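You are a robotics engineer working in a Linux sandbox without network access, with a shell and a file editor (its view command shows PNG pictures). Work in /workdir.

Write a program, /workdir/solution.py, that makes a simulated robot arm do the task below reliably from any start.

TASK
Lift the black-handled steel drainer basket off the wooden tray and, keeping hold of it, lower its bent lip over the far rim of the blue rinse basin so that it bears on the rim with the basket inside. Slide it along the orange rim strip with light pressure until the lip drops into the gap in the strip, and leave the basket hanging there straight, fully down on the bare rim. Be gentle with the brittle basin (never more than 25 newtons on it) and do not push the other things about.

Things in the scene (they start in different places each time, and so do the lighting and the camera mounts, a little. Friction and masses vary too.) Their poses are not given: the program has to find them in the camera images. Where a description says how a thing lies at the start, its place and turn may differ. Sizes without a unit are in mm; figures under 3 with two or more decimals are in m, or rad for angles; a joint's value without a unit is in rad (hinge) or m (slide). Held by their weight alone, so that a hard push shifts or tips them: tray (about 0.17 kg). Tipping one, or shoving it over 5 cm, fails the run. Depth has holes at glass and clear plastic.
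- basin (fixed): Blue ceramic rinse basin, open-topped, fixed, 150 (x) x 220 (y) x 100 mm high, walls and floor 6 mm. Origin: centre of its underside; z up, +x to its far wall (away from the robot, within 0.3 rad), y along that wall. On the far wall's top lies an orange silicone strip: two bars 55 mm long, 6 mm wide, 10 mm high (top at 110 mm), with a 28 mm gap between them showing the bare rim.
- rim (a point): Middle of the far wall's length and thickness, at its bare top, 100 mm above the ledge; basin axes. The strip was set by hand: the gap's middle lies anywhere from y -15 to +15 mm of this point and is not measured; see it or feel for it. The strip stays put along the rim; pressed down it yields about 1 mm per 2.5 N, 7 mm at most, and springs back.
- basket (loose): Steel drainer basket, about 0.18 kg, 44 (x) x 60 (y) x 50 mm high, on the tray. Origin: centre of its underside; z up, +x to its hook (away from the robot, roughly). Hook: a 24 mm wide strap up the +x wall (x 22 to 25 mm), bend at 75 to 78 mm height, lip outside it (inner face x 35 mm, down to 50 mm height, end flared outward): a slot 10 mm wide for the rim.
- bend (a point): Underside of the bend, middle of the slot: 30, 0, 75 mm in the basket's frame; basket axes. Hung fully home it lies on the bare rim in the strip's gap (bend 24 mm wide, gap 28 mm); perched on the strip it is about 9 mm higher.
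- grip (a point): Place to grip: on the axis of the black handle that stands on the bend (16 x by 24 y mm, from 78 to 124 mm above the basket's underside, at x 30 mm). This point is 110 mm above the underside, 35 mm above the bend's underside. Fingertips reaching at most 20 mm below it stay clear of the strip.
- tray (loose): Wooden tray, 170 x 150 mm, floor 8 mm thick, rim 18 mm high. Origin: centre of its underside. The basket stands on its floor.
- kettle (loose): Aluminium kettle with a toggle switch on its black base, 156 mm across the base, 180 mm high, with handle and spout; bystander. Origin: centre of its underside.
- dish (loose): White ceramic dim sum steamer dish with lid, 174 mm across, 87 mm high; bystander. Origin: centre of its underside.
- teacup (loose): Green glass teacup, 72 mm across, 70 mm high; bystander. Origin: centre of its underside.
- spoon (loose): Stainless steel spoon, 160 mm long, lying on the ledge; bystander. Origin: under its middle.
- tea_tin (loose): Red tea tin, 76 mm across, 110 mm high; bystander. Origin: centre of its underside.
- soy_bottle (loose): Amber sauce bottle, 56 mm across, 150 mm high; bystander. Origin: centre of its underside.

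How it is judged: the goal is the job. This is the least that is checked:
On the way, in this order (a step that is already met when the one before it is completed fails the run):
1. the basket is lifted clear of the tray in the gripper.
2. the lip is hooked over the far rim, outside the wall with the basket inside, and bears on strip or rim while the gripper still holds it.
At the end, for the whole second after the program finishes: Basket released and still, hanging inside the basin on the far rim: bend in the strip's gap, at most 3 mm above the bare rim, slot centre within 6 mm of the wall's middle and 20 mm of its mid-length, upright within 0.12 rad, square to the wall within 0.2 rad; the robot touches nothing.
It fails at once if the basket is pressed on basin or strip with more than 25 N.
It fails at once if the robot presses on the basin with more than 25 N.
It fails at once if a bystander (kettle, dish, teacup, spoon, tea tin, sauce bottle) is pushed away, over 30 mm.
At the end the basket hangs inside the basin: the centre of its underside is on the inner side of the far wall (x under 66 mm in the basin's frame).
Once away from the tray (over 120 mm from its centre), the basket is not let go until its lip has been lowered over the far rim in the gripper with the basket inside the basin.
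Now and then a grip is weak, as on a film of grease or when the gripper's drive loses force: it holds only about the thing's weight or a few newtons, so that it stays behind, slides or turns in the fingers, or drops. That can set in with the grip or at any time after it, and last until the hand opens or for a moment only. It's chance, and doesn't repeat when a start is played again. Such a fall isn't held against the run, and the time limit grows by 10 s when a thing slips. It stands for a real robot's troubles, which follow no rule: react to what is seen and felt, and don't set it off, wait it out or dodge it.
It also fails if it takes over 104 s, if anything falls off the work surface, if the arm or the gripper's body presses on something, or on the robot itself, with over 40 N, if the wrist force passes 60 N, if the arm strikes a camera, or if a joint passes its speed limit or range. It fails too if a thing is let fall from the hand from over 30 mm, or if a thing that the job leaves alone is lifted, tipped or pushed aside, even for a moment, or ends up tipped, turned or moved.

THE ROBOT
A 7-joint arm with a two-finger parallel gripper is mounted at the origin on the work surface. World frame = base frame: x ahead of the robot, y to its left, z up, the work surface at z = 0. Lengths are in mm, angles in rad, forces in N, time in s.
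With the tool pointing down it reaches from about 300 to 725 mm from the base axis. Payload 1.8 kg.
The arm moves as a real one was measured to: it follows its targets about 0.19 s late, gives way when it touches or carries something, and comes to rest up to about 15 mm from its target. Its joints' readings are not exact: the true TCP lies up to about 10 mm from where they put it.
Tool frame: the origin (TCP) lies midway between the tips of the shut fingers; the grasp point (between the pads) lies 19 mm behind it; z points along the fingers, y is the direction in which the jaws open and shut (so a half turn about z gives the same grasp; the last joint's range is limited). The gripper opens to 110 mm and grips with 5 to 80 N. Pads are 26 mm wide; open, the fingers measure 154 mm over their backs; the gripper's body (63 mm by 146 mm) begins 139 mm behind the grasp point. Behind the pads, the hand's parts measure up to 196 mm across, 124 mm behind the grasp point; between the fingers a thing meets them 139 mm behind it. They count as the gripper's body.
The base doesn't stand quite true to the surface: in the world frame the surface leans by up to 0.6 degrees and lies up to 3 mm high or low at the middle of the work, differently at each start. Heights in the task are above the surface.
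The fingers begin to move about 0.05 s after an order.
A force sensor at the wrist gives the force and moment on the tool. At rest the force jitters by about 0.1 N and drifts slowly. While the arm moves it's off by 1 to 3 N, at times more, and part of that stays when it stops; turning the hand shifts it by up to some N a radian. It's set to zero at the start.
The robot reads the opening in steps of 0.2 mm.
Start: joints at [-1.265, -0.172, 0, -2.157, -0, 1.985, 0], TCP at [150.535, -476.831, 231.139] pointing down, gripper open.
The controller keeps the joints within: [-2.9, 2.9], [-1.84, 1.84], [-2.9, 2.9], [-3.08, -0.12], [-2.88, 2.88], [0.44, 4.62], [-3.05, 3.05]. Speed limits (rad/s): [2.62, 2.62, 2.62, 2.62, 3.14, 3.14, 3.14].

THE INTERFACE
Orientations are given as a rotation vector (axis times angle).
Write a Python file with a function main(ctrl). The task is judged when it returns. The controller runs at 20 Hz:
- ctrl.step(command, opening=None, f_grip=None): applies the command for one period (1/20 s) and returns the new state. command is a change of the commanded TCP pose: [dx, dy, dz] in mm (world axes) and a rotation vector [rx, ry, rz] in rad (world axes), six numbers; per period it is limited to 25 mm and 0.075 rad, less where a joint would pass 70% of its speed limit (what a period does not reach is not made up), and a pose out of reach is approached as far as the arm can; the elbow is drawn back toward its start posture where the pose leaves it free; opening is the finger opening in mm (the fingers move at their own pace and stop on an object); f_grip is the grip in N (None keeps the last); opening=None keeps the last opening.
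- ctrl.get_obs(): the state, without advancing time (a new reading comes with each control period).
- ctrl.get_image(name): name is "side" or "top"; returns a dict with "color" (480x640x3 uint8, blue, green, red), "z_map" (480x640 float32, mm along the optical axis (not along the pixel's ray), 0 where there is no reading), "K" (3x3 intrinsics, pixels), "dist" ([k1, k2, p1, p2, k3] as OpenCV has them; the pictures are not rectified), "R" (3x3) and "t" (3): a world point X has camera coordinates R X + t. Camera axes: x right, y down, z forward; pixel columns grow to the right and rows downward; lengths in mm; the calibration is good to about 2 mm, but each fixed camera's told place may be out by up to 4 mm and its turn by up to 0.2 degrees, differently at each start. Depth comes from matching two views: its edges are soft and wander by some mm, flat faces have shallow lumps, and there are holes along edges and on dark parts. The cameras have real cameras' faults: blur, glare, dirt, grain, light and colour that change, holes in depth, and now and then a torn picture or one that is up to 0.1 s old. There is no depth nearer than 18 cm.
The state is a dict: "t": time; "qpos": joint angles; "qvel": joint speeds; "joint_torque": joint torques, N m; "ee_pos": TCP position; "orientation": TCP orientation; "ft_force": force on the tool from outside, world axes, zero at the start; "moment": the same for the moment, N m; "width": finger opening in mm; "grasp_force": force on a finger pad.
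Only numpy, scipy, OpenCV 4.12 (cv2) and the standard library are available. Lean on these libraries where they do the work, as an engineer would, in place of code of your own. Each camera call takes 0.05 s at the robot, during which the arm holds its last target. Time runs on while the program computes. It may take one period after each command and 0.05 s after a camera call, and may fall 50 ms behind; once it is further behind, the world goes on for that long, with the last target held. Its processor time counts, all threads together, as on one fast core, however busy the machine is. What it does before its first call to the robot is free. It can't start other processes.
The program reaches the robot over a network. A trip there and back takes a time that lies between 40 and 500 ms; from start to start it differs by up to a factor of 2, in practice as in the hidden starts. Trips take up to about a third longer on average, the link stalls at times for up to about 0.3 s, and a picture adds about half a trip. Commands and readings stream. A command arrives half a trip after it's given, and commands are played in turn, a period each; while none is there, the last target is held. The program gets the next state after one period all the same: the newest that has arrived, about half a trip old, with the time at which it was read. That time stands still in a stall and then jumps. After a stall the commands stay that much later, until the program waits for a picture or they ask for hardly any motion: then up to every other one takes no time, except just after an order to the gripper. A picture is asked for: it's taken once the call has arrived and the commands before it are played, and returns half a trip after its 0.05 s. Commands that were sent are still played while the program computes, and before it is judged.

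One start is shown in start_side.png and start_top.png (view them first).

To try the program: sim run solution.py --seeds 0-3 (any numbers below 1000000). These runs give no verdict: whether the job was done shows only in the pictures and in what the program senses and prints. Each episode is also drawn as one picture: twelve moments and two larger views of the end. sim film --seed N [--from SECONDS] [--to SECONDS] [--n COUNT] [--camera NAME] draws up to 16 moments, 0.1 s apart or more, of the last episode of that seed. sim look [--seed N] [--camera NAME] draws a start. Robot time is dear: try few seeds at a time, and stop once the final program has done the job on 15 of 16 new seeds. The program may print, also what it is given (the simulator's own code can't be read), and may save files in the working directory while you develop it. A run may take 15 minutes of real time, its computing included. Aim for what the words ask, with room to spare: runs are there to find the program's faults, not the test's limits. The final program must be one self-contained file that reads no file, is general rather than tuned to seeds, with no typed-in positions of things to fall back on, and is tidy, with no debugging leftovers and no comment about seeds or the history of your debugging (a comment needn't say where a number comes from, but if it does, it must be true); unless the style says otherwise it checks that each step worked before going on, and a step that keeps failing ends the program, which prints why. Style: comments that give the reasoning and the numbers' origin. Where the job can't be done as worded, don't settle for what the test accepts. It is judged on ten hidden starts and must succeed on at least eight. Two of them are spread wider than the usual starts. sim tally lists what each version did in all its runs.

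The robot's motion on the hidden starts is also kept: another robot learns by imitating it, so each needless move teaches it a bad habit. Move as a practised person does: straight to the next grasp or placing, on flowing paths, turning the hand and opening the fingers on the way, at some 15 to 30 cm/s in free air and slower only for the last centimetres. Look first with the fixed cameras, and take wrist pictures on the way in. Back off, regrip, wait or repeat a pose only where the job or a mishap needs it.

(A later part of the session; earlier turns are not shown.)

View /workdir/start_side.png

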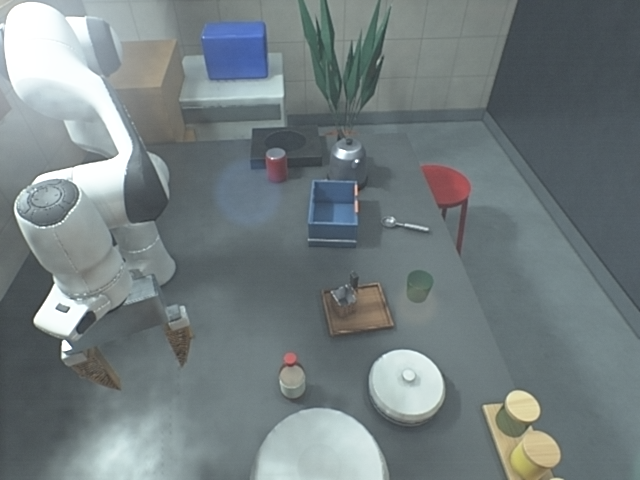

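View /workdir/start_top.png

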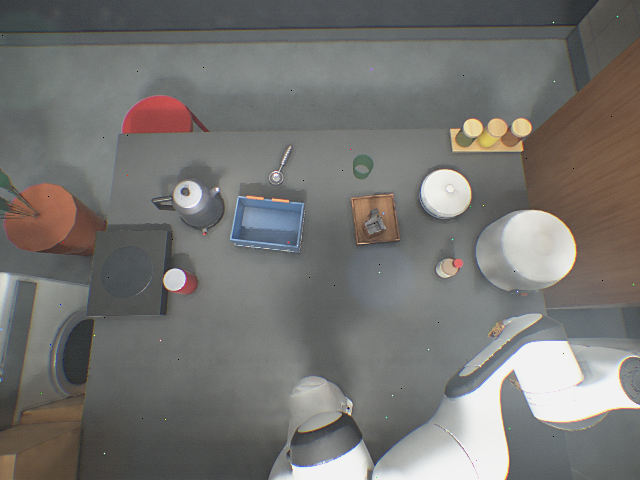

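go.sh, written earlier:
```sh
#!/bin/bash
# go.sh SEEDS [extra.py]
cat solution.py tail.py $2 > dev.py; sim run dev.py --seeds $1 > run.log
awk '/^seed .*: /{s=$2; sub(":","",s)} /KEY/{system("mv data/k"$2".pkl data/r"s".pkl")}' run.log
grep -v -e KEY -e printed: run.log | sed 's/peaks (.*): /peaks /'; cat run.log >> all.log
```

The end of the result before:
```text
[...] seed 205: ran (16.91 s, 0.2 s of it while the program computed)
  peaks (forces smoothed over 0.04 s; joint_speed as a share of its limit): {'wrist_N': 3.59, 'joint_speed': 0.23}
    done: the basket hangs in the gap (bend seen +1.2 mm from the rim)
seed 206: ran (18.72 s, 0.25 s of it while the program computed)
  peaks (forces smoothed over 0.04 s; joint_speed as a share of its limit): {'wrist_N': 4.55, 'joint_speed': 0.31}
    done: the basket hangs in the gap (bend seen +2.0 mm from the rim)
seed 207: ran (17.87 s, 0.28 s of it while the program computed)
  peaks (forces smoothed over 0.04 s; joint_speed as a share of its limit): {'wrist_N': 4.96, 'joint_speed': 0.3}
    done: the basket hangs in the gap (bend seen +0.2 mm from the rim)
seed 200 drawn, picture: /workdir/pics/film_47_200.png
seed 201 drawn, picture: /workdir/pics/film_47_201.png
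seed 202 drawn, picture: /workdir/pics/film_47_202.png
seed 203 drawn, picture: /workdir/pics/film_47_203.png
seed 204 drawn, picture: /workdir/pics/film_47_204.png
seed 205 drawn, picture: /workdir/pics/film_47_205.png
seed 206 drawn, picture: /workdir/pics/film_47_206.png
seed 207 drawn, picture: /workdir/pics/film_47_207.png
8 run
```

```bash
cd /workdir; sim run solution.py --seeds 208-215 | tee fin2.log | grep -v -e printed -e drawn; cat > v8.py <<'E'
import cv2,glob,numpy as np
for name,r in(('a',range(200,208)),('b',range(208,216))):
    T=[]
    for s in r:
        a=cv2.imread(glob.glob(f'pics/film_*_{s}.png')[0])
        st=cv2.resize(a[50:200,110:230],(288,360),interpolation=2); en=cv2.resize(a[775:1075,820:1060],(600,750),interpolation=2)[:520]
        x=np.hstack([np.vstack([st,np.zeros((160,288,3),'u1')]),en]); cv2.putText(x,str(s),(10,440),0,1.2,(0,255,255),2); T.append(x)
    cv2.imwrite(f'pics/{name}.png',np.vstack([np.hstack(T[i:i+2]) for i in range(0,8,2)]))
E
python3 v8.py; sim tally | tail -20
```

View /workdir/pics/a.png

View /workdir/pics/b.png

```text
seed 208: ran (17.97 s, 0.18 s of it while the program computed)
  peaks (forces smoothed over 0.04 s; joint_speed as a share of its limit): {'wrist_N': 4.38, 'joint_speed': 0.27}
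    done: the basket hangs in the gap (bend seen -0.9 mm from the rim)
seed 209: ran (16.55 s, 0.23 s of it while the program computed)
  peaks (forces smoothed over 0.04 s; joint_speed as a share of its limit): {'wrist_N': 4.14, 'joint_speed': 0.26}
    done: the basket hangs in the gap (bend seen +0.1 mm from the rim)
seed 210: ran (18.42 s, 0.23 s of it while the program computed)
  peaks (forces smoothed over 0.04 s; joint_speed as a share of its limit): {'wrist_N': 4.79, 'joint_speed': 0.29}
    done: the basket hangs in the gap (bend seen -0.8 mm from the rim)
seed 211: ran (20.58 s, 0.21 s of it while the program computed)
  peaks (forces smoothed over 0.04 s; joint_speed as a share of its limit): {'wrist_N': 4.28, 'joint_speed': 0.33}
    done: the basket hangs in the gap (bend seen +1.8 mm from the rim)
seed 212: ran (18.52 s, 0.23 s of it while the program computed)
  peaks (forces smoothed over 0.04 s; joint_speed as a share of its limit): {'wrist_N': 4.67, 'joint_speed': 0.21}
    done: the basket hangs in the gap (bend seen +1.5 mm from the rim)
seed 213: ran (22.27 s, 0.18 s of it while the program computed)
  peaks (forces smoothed over 0.04 s; joint_speed as a share of its limit): {'wrist_N': 4.33, 'joint_speed': 0.31}
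    the basket slipped out of the fingers; looking for the basket
    done: the basket hangs in the gap (bend seen -0.8 mm from the rim)
seed 214: ran (20.43 s, 0.28 s of it while the program computed)
  peaks (forces smoothed over 0.04 s; joint_speed as a share of its limit): {'wrist_N': 4.92, 'joint_speed': 0.3}
    done: the basket hangs in the gap (bend seen -2.4 mm from the rim)
seed 215: ran (22.81 s, 0.12 s of it while the program computed)
  peaks (forces smoothed over 0.04 s; joint_speed as a share of its limit): {'wrist_N': 4.35, 'joint_speed': 0.42}
    the basket slipped out of the fingers; looking for the basket
    done: the basket hangs in the gap (bend seen +0.9 mm from the rim)
8 run
versions 1-4: 14 runs
version 5, dev.py: 8 runs, on seeds 4-11; peak wrist force 7 N, highest fall 0 mm, largest shift of a thing to be left alone 0 mm
version 6, dev.py: 1 runs, on seeds 12; peak wrist force 4 N, highest fall 0 mm, largest shift of a thing to be left alone 0 mm
version 7, dev.py: 1 runs, on seeds 13; peak wrist force 4 N, highest fall 0 mm, largest shift of a thing to be left alone 0 mm
version 8, dev.py: 1 runs, on seeds 14; peak wrist force 28 N, highest fall 91 mm, largest shift of a thing to be left alone 1 mm
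version 9, dev.py: 1 runs, on seeds 15; peak wrist force 9 N, highest fall 26 mm, largest shift of a thing to be left alone 0 mm
version 10, dev.py: 1 runs, on seeds 16; peak wrist force 4 N, highest fall 0 mm, largest shift of a thing to be left alone 0 mm
version 11, dev.py: 1 runs, on seeds 17; peak wrist force 5 N, highest fall 0 mm, largest shift of a thing to be left alone 0 mm
version 12, dev.py: 1 runs, on seeds 18; peak wrist force 6 N, highest fall 0 mm, largest shift of a thing to be left alone 0 mm
version 13, dev.py: 1 runs, on seeds 14; peak wrist force 4 N, highest fall 90 mm, largest shift of a thing to be left alone 0 mm
version 14, dev.py: 1 runs, on seeds 19; peak wrist force 6 N, highest fall 0 mm, largest shift of a thing to be left alone 0 mm
version 15, dev.py: 8 runs, on seeds 100-107; peak wrist force 6 N, highest fall 0 mm, largest shift of a thing to be left alone 0 mm
version 16, solution.py as it stands: 16 runs, on seeds 200-215; peak wrist force 5 N, highest fall 0 mm, largest shift of a thing to be left alone 0 mm
```

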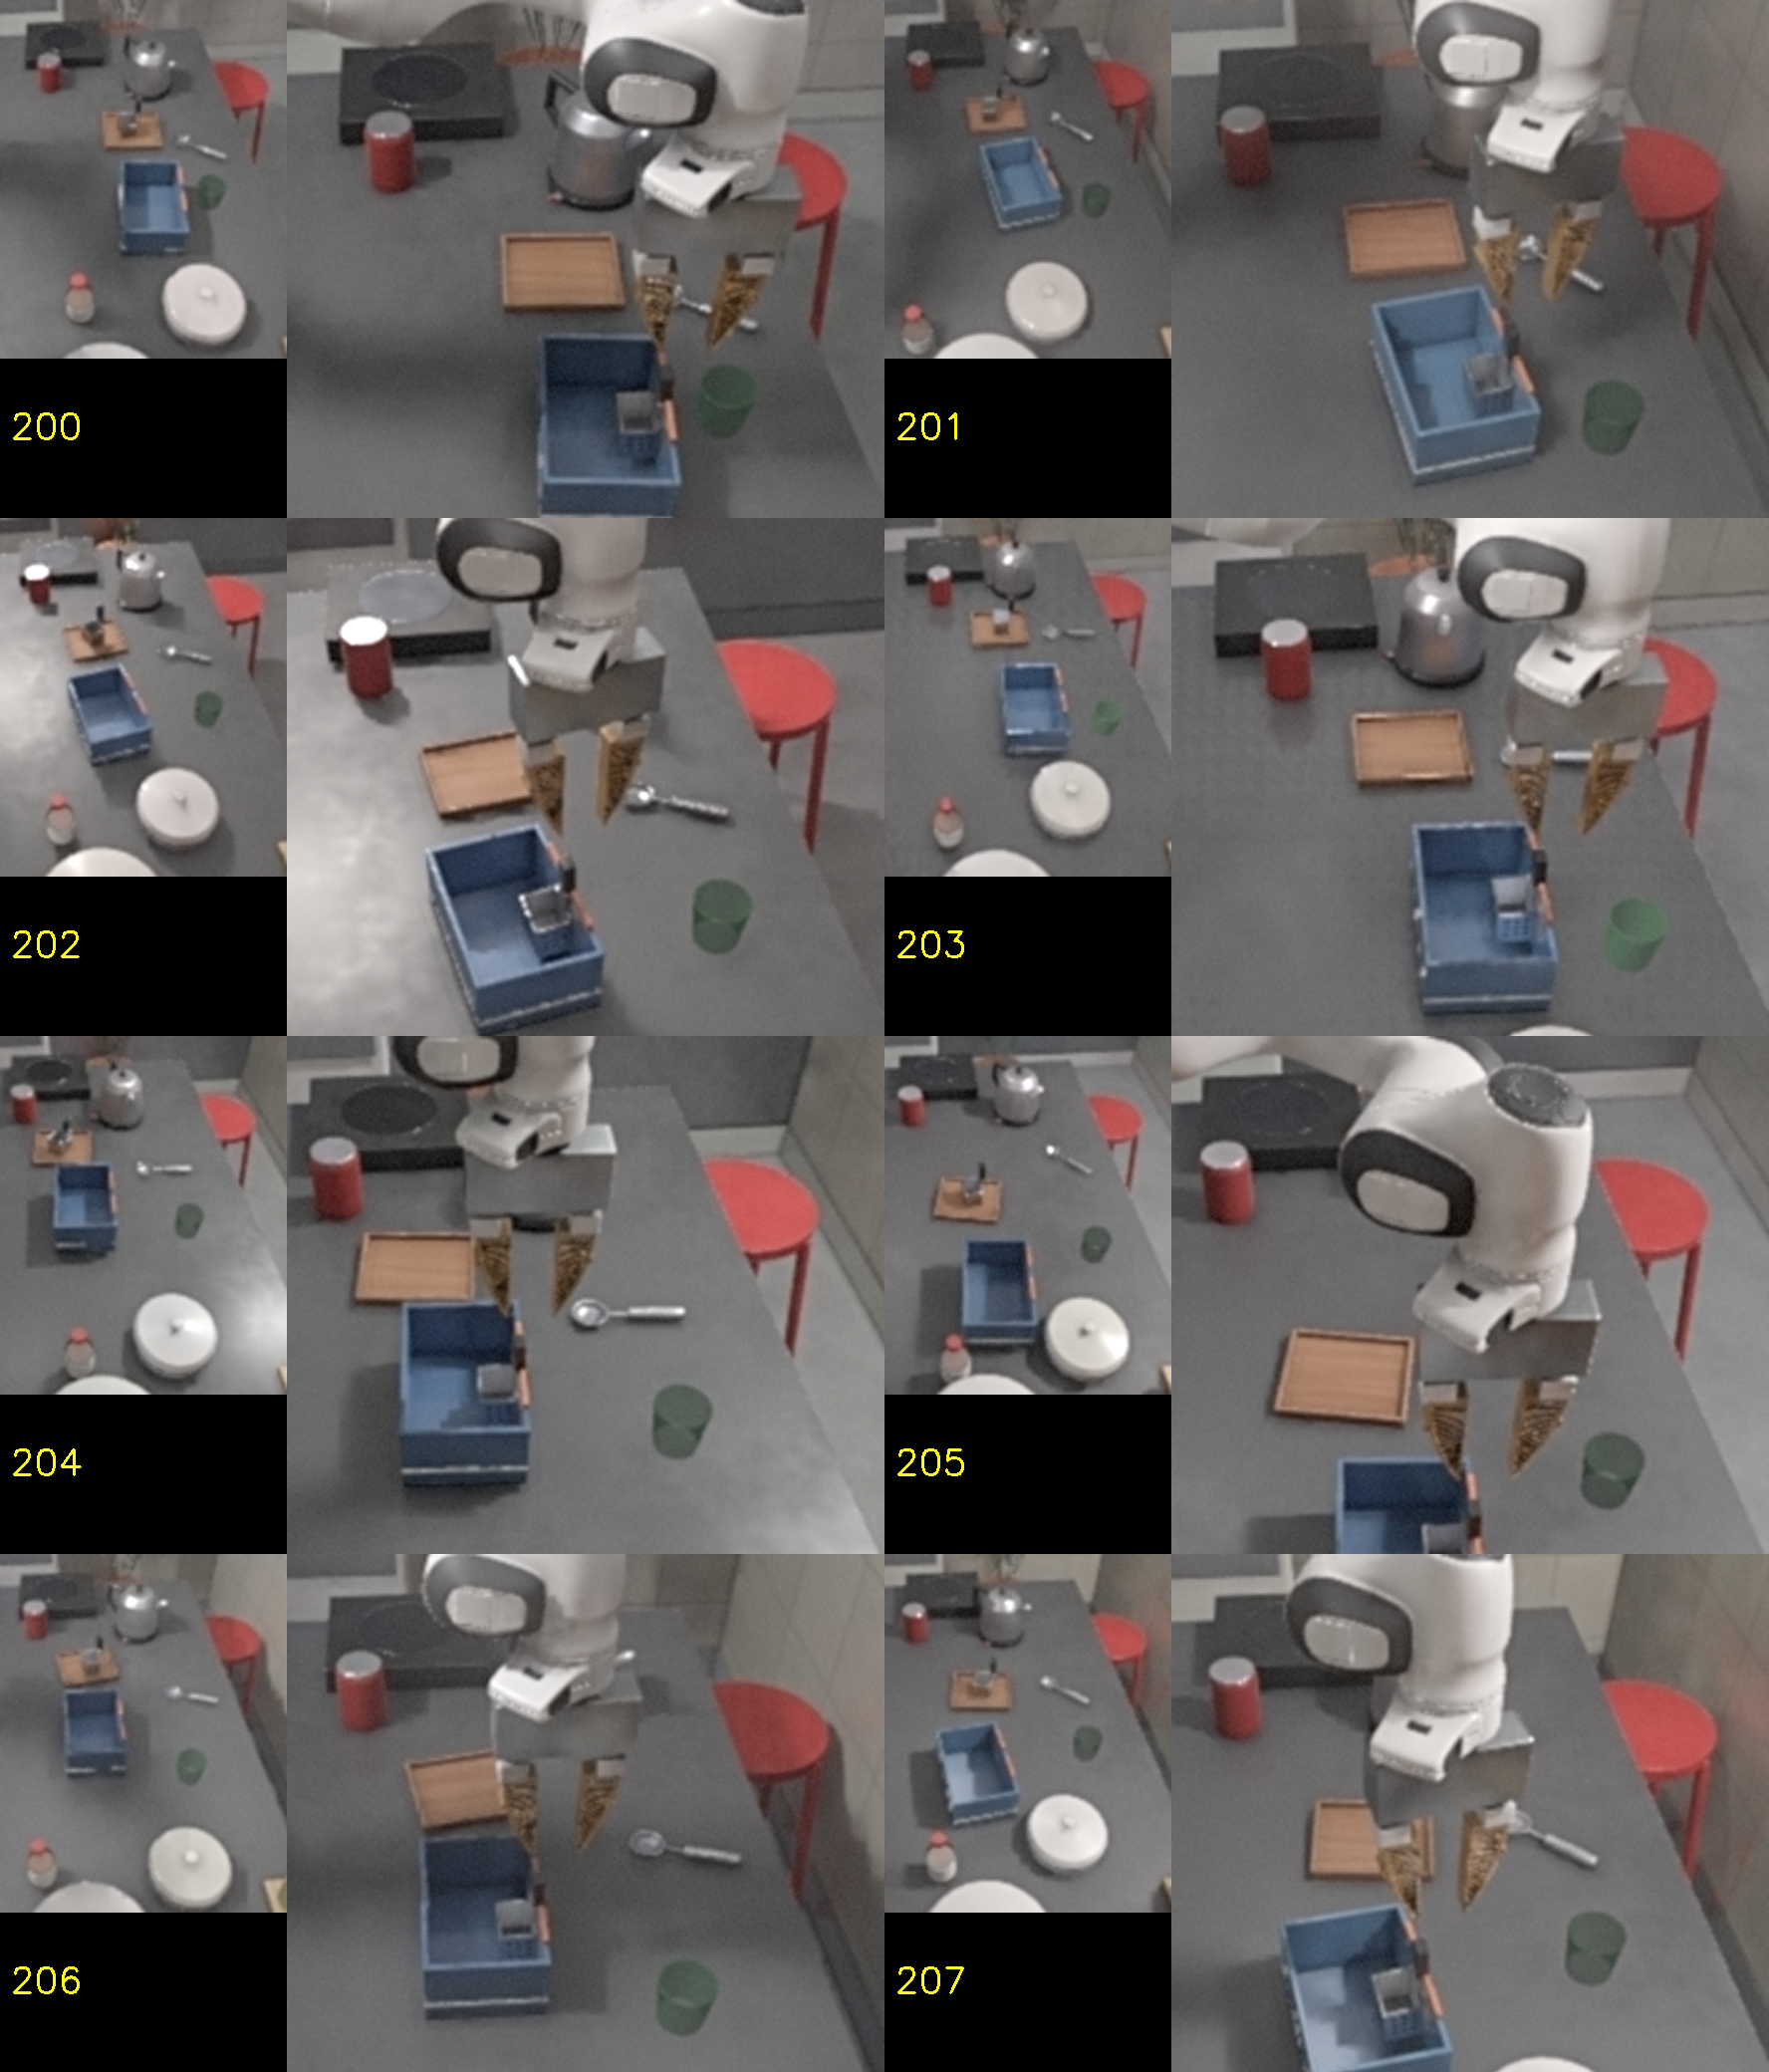

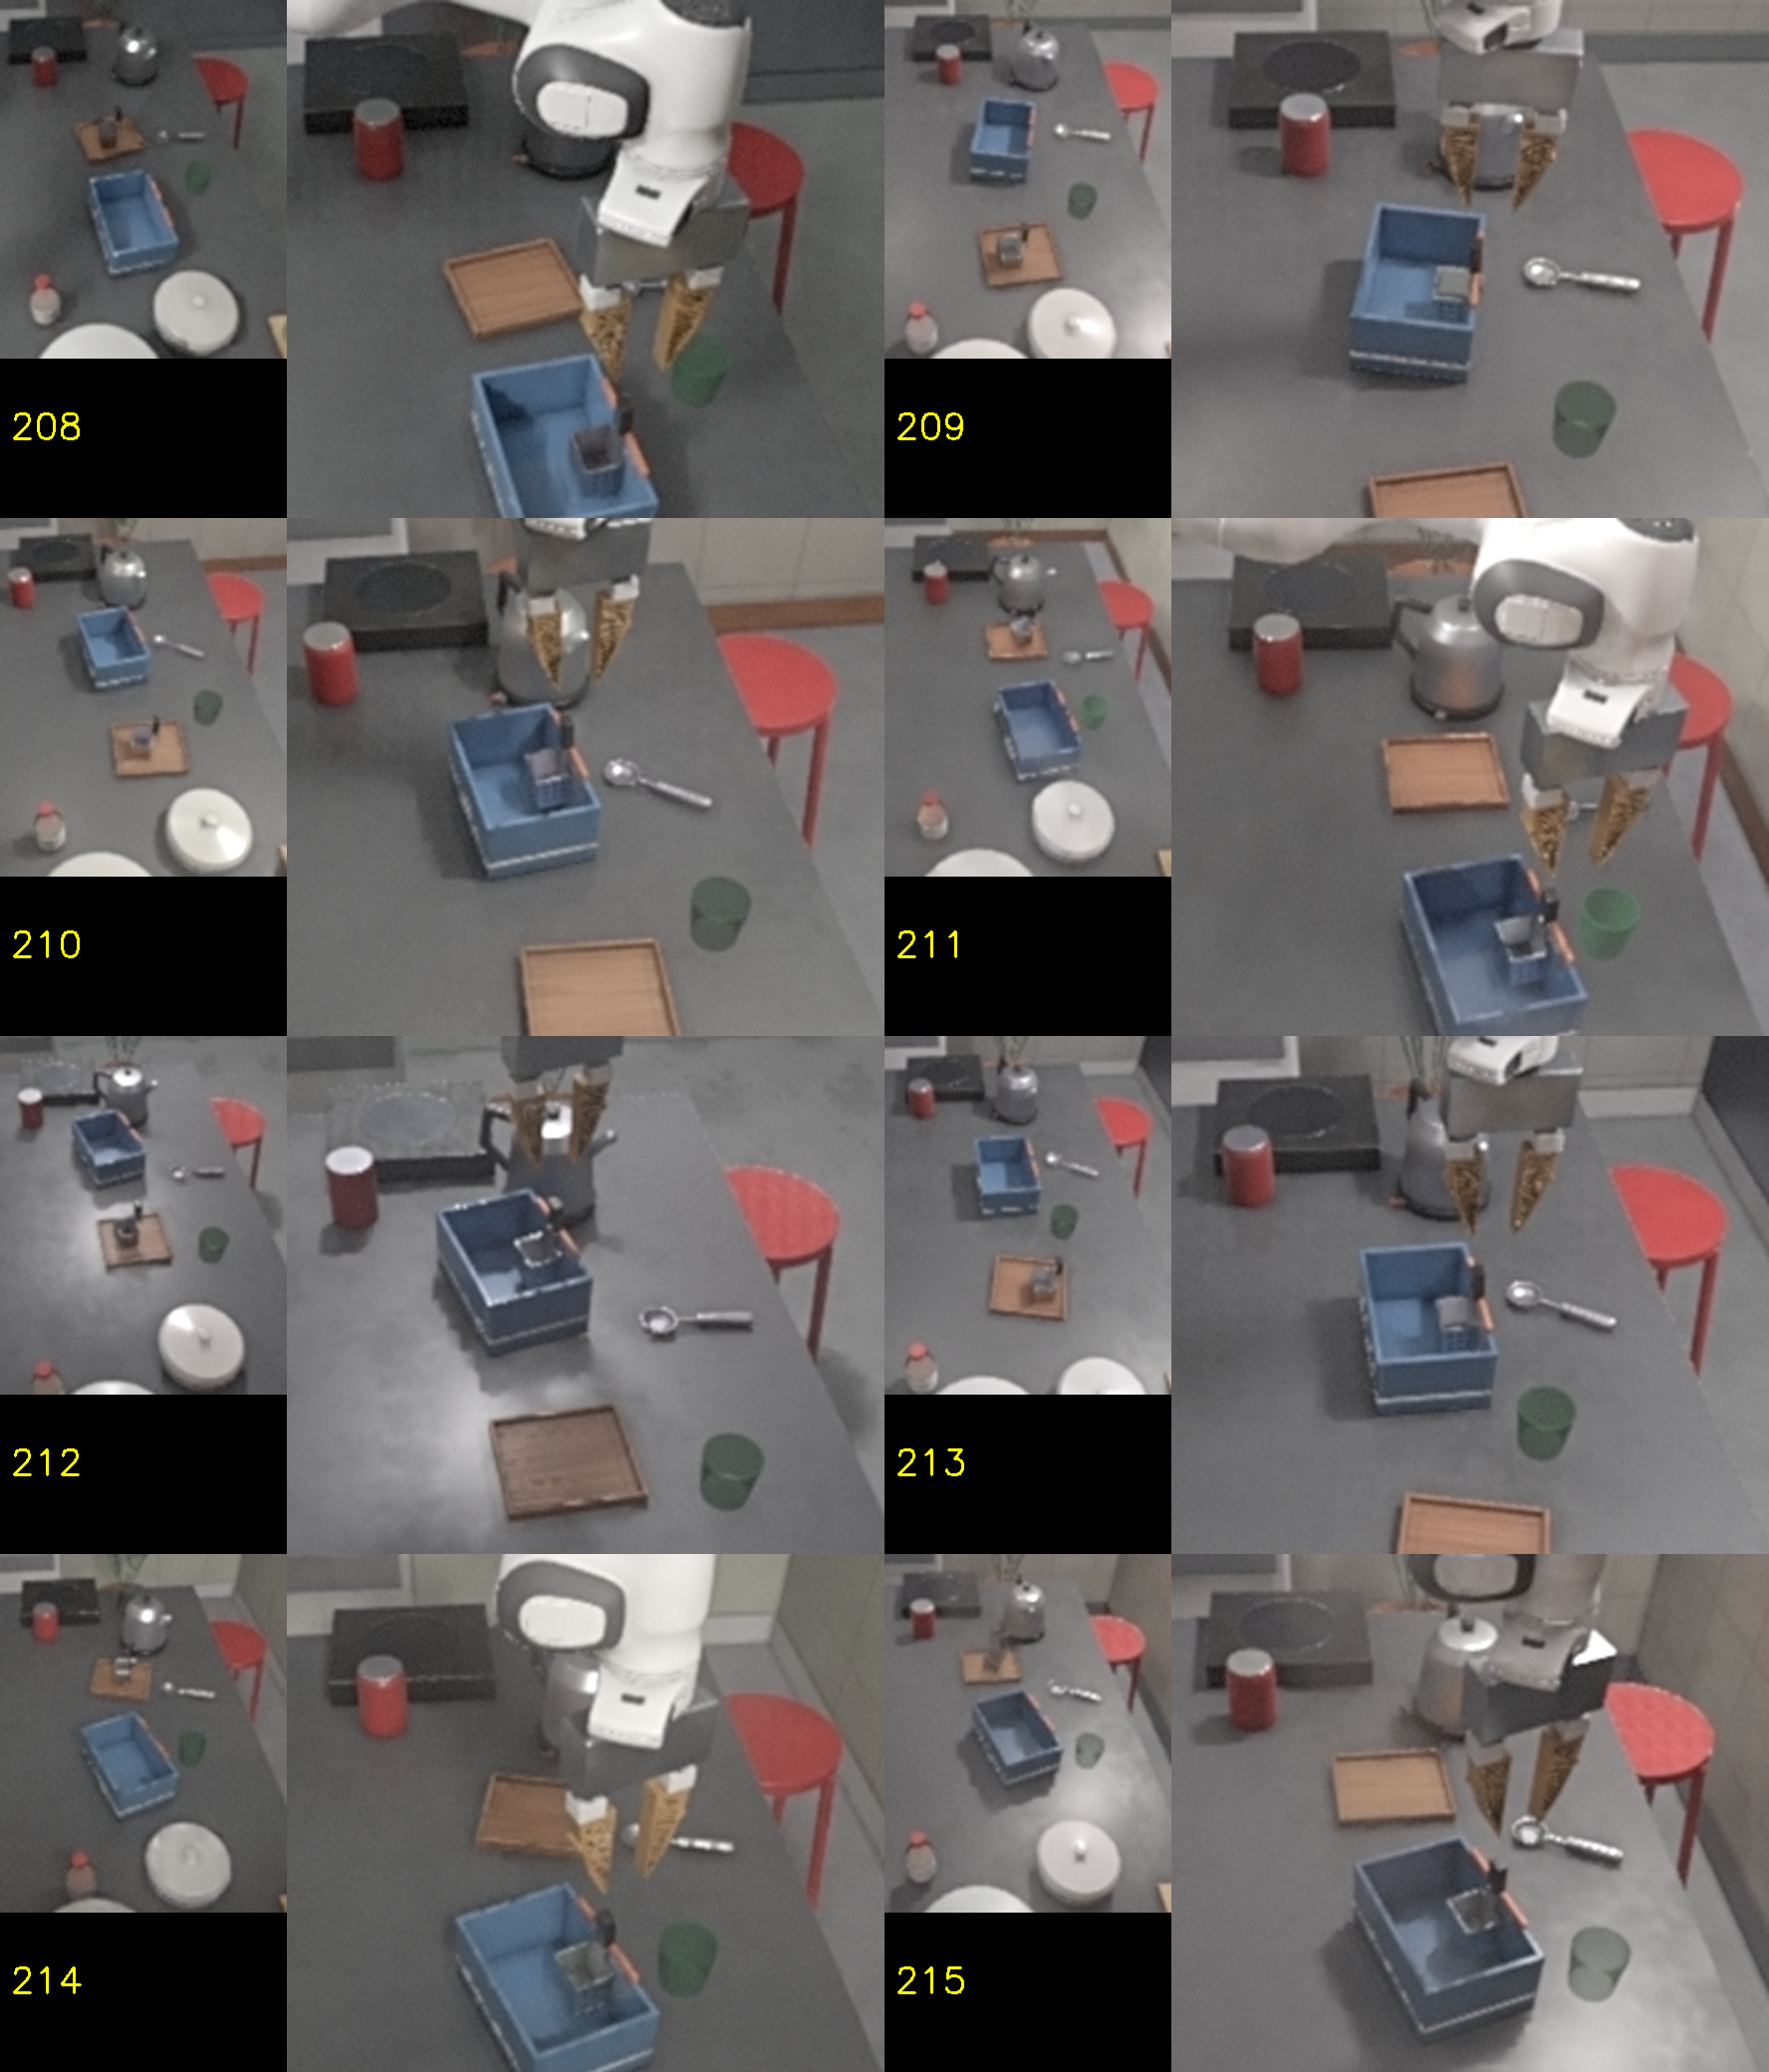

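```bash
cd /workdir; a=$(sim film --seed 213 --from 4.4 --to 7.2 --n 8 --camera side | cut -d' ' -f2); b=$(sim film --seed 215 --from 5.6 --to 8.4 --n 8 --camera side| cut -d' ' -f2); python3 -c "
import cv2,numpy as np
R=[]
for f in('$a','$b'):
    x=cv2.imread(f); print(x.shape); R.append(cv2.resize(x,None,fx=1900/x.shape[1],fy=1900/x.shape[1],interpolation=2))
cv2.imwrite('pics/a.png',np.vstack(R))"; grep -n -i -e seed -e pickle -e 'open(' solution.py; mkdir -p scratch; mv e*.py v*.py dev.py tail.py f.py per.py grab.py common.py show.py go.sh *.log data scratch/; rm -rf __pycache__; ls; sim tally | tail -1
```

View /workdir/pics/a.png

```text
(900, 1200, 3)
(900, 1200, 3)
pics
scratch
solution.py
start_side.png
start_top.png
version 16, solution.py as it stands: 16 runs, on seeds 200-215; peak wrist force 5 N, highest fall 0 mm, largest shift of a thing to be left alone 0 mm
```

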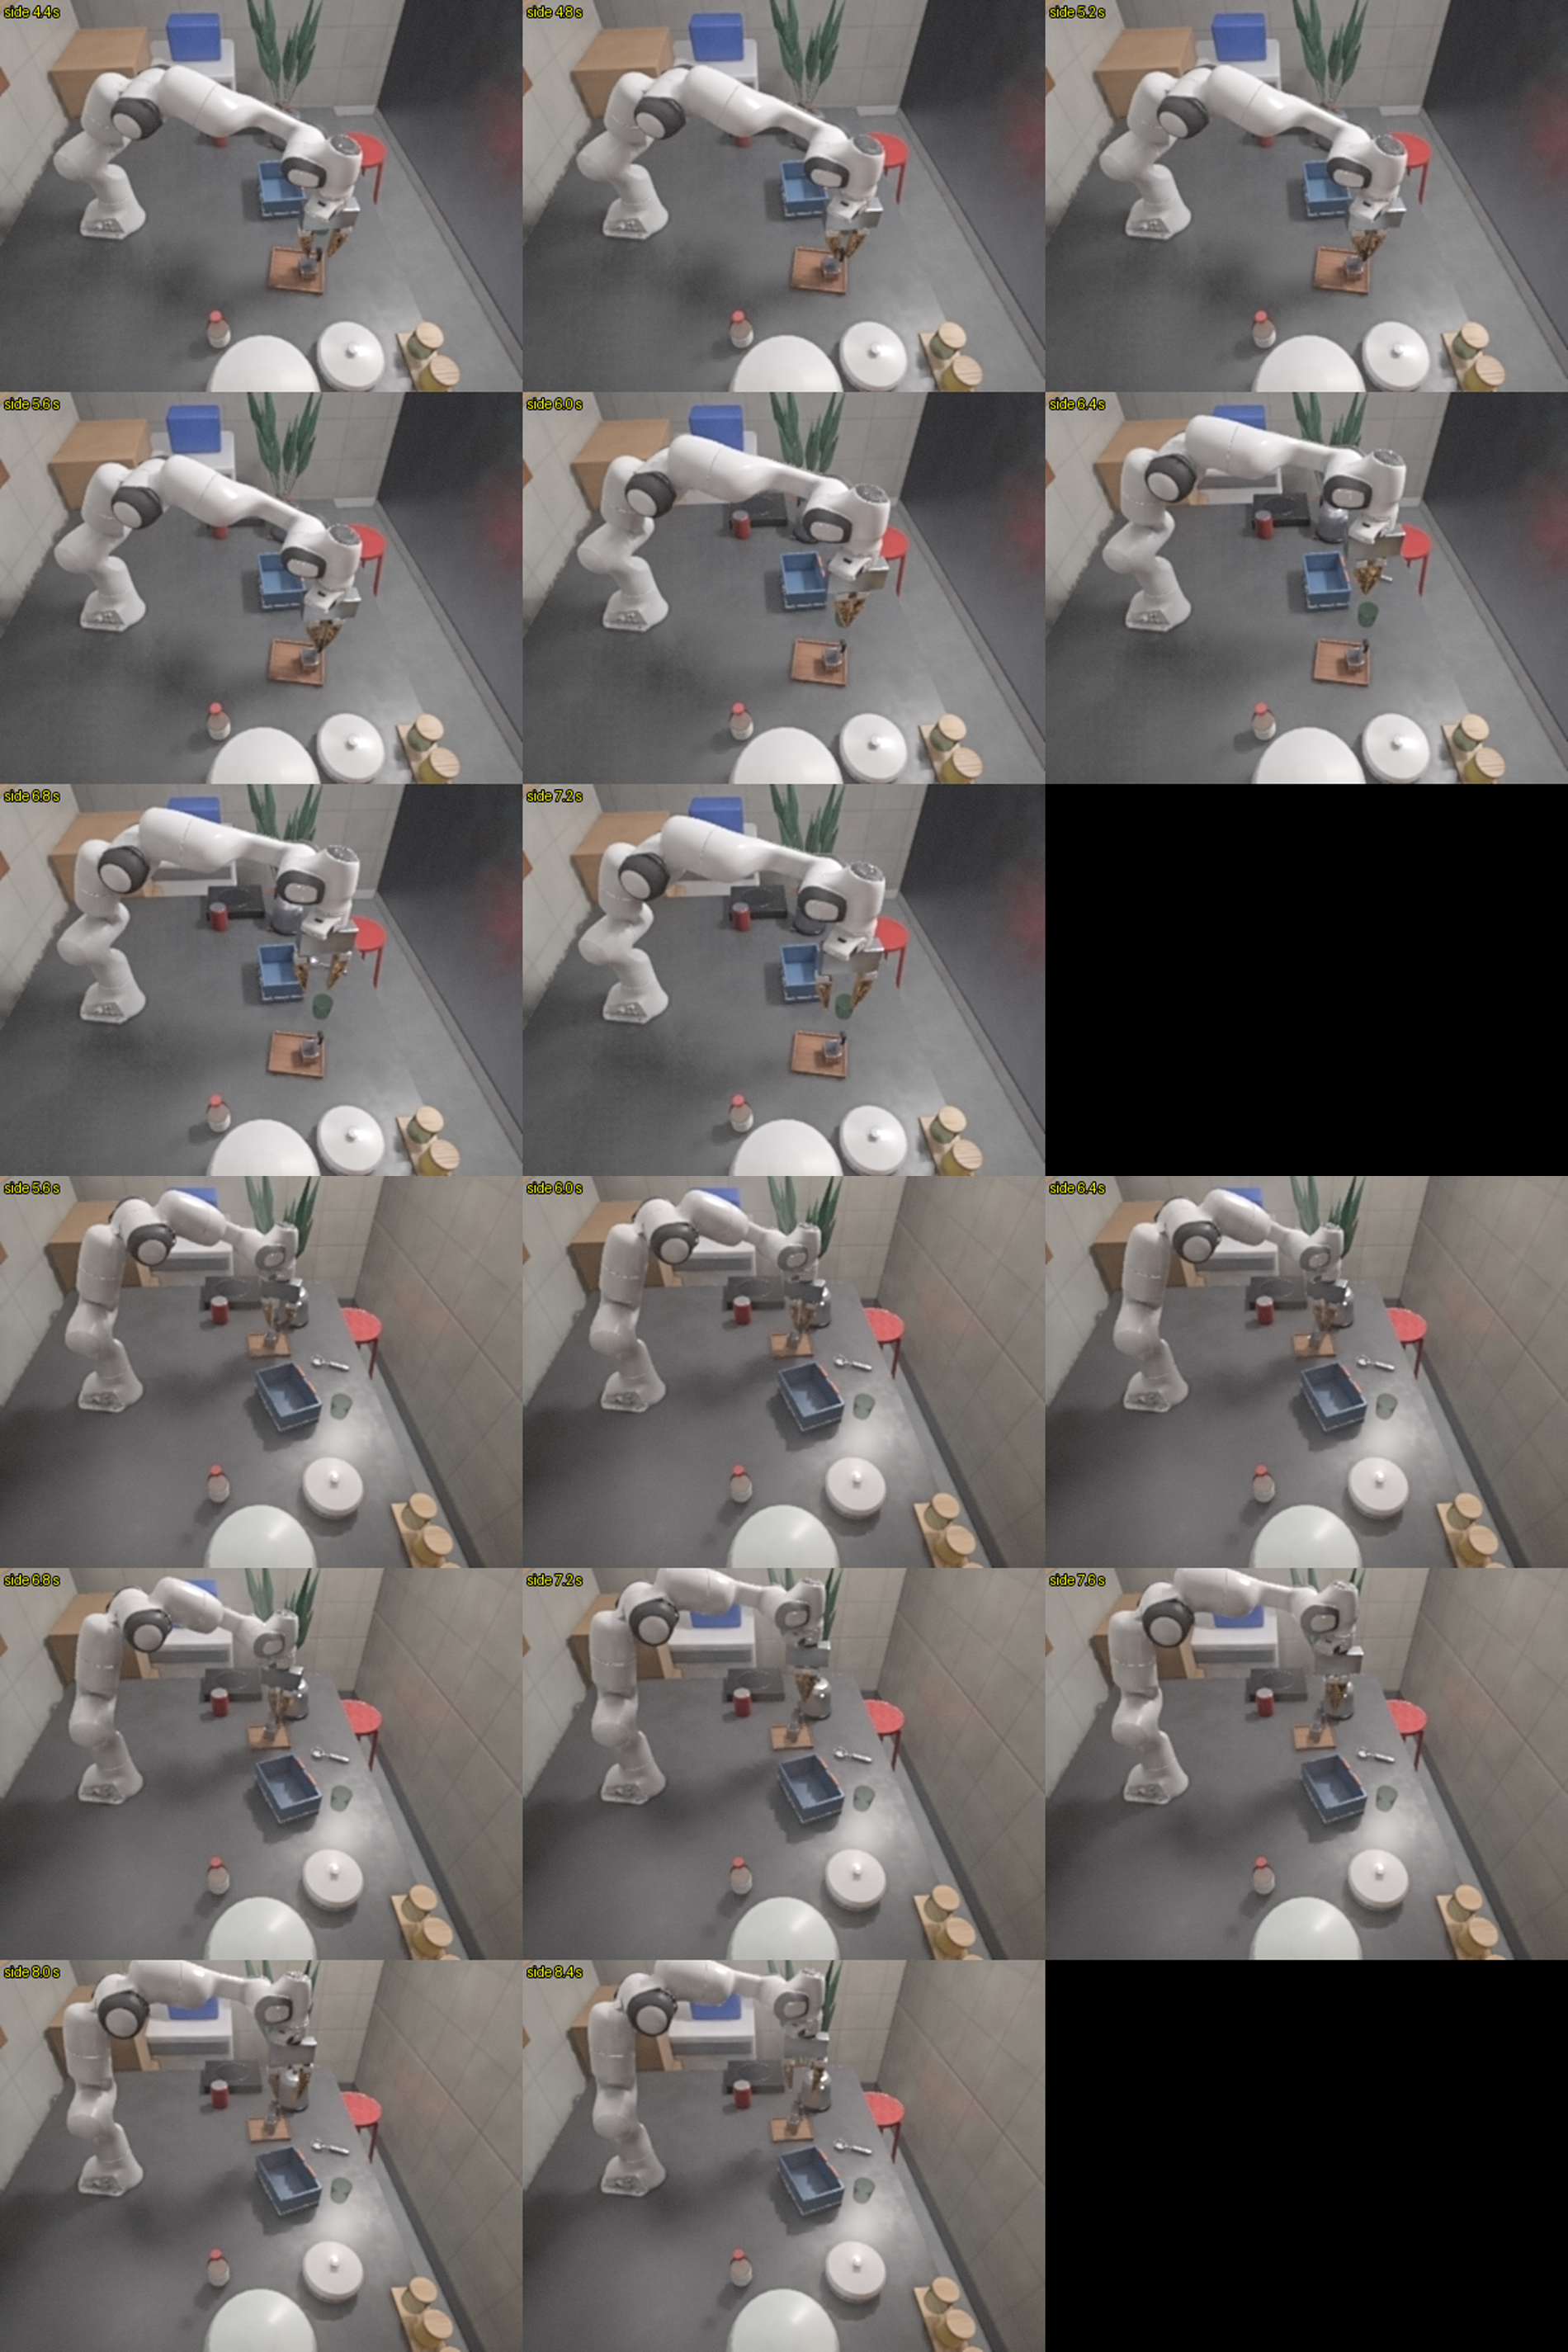

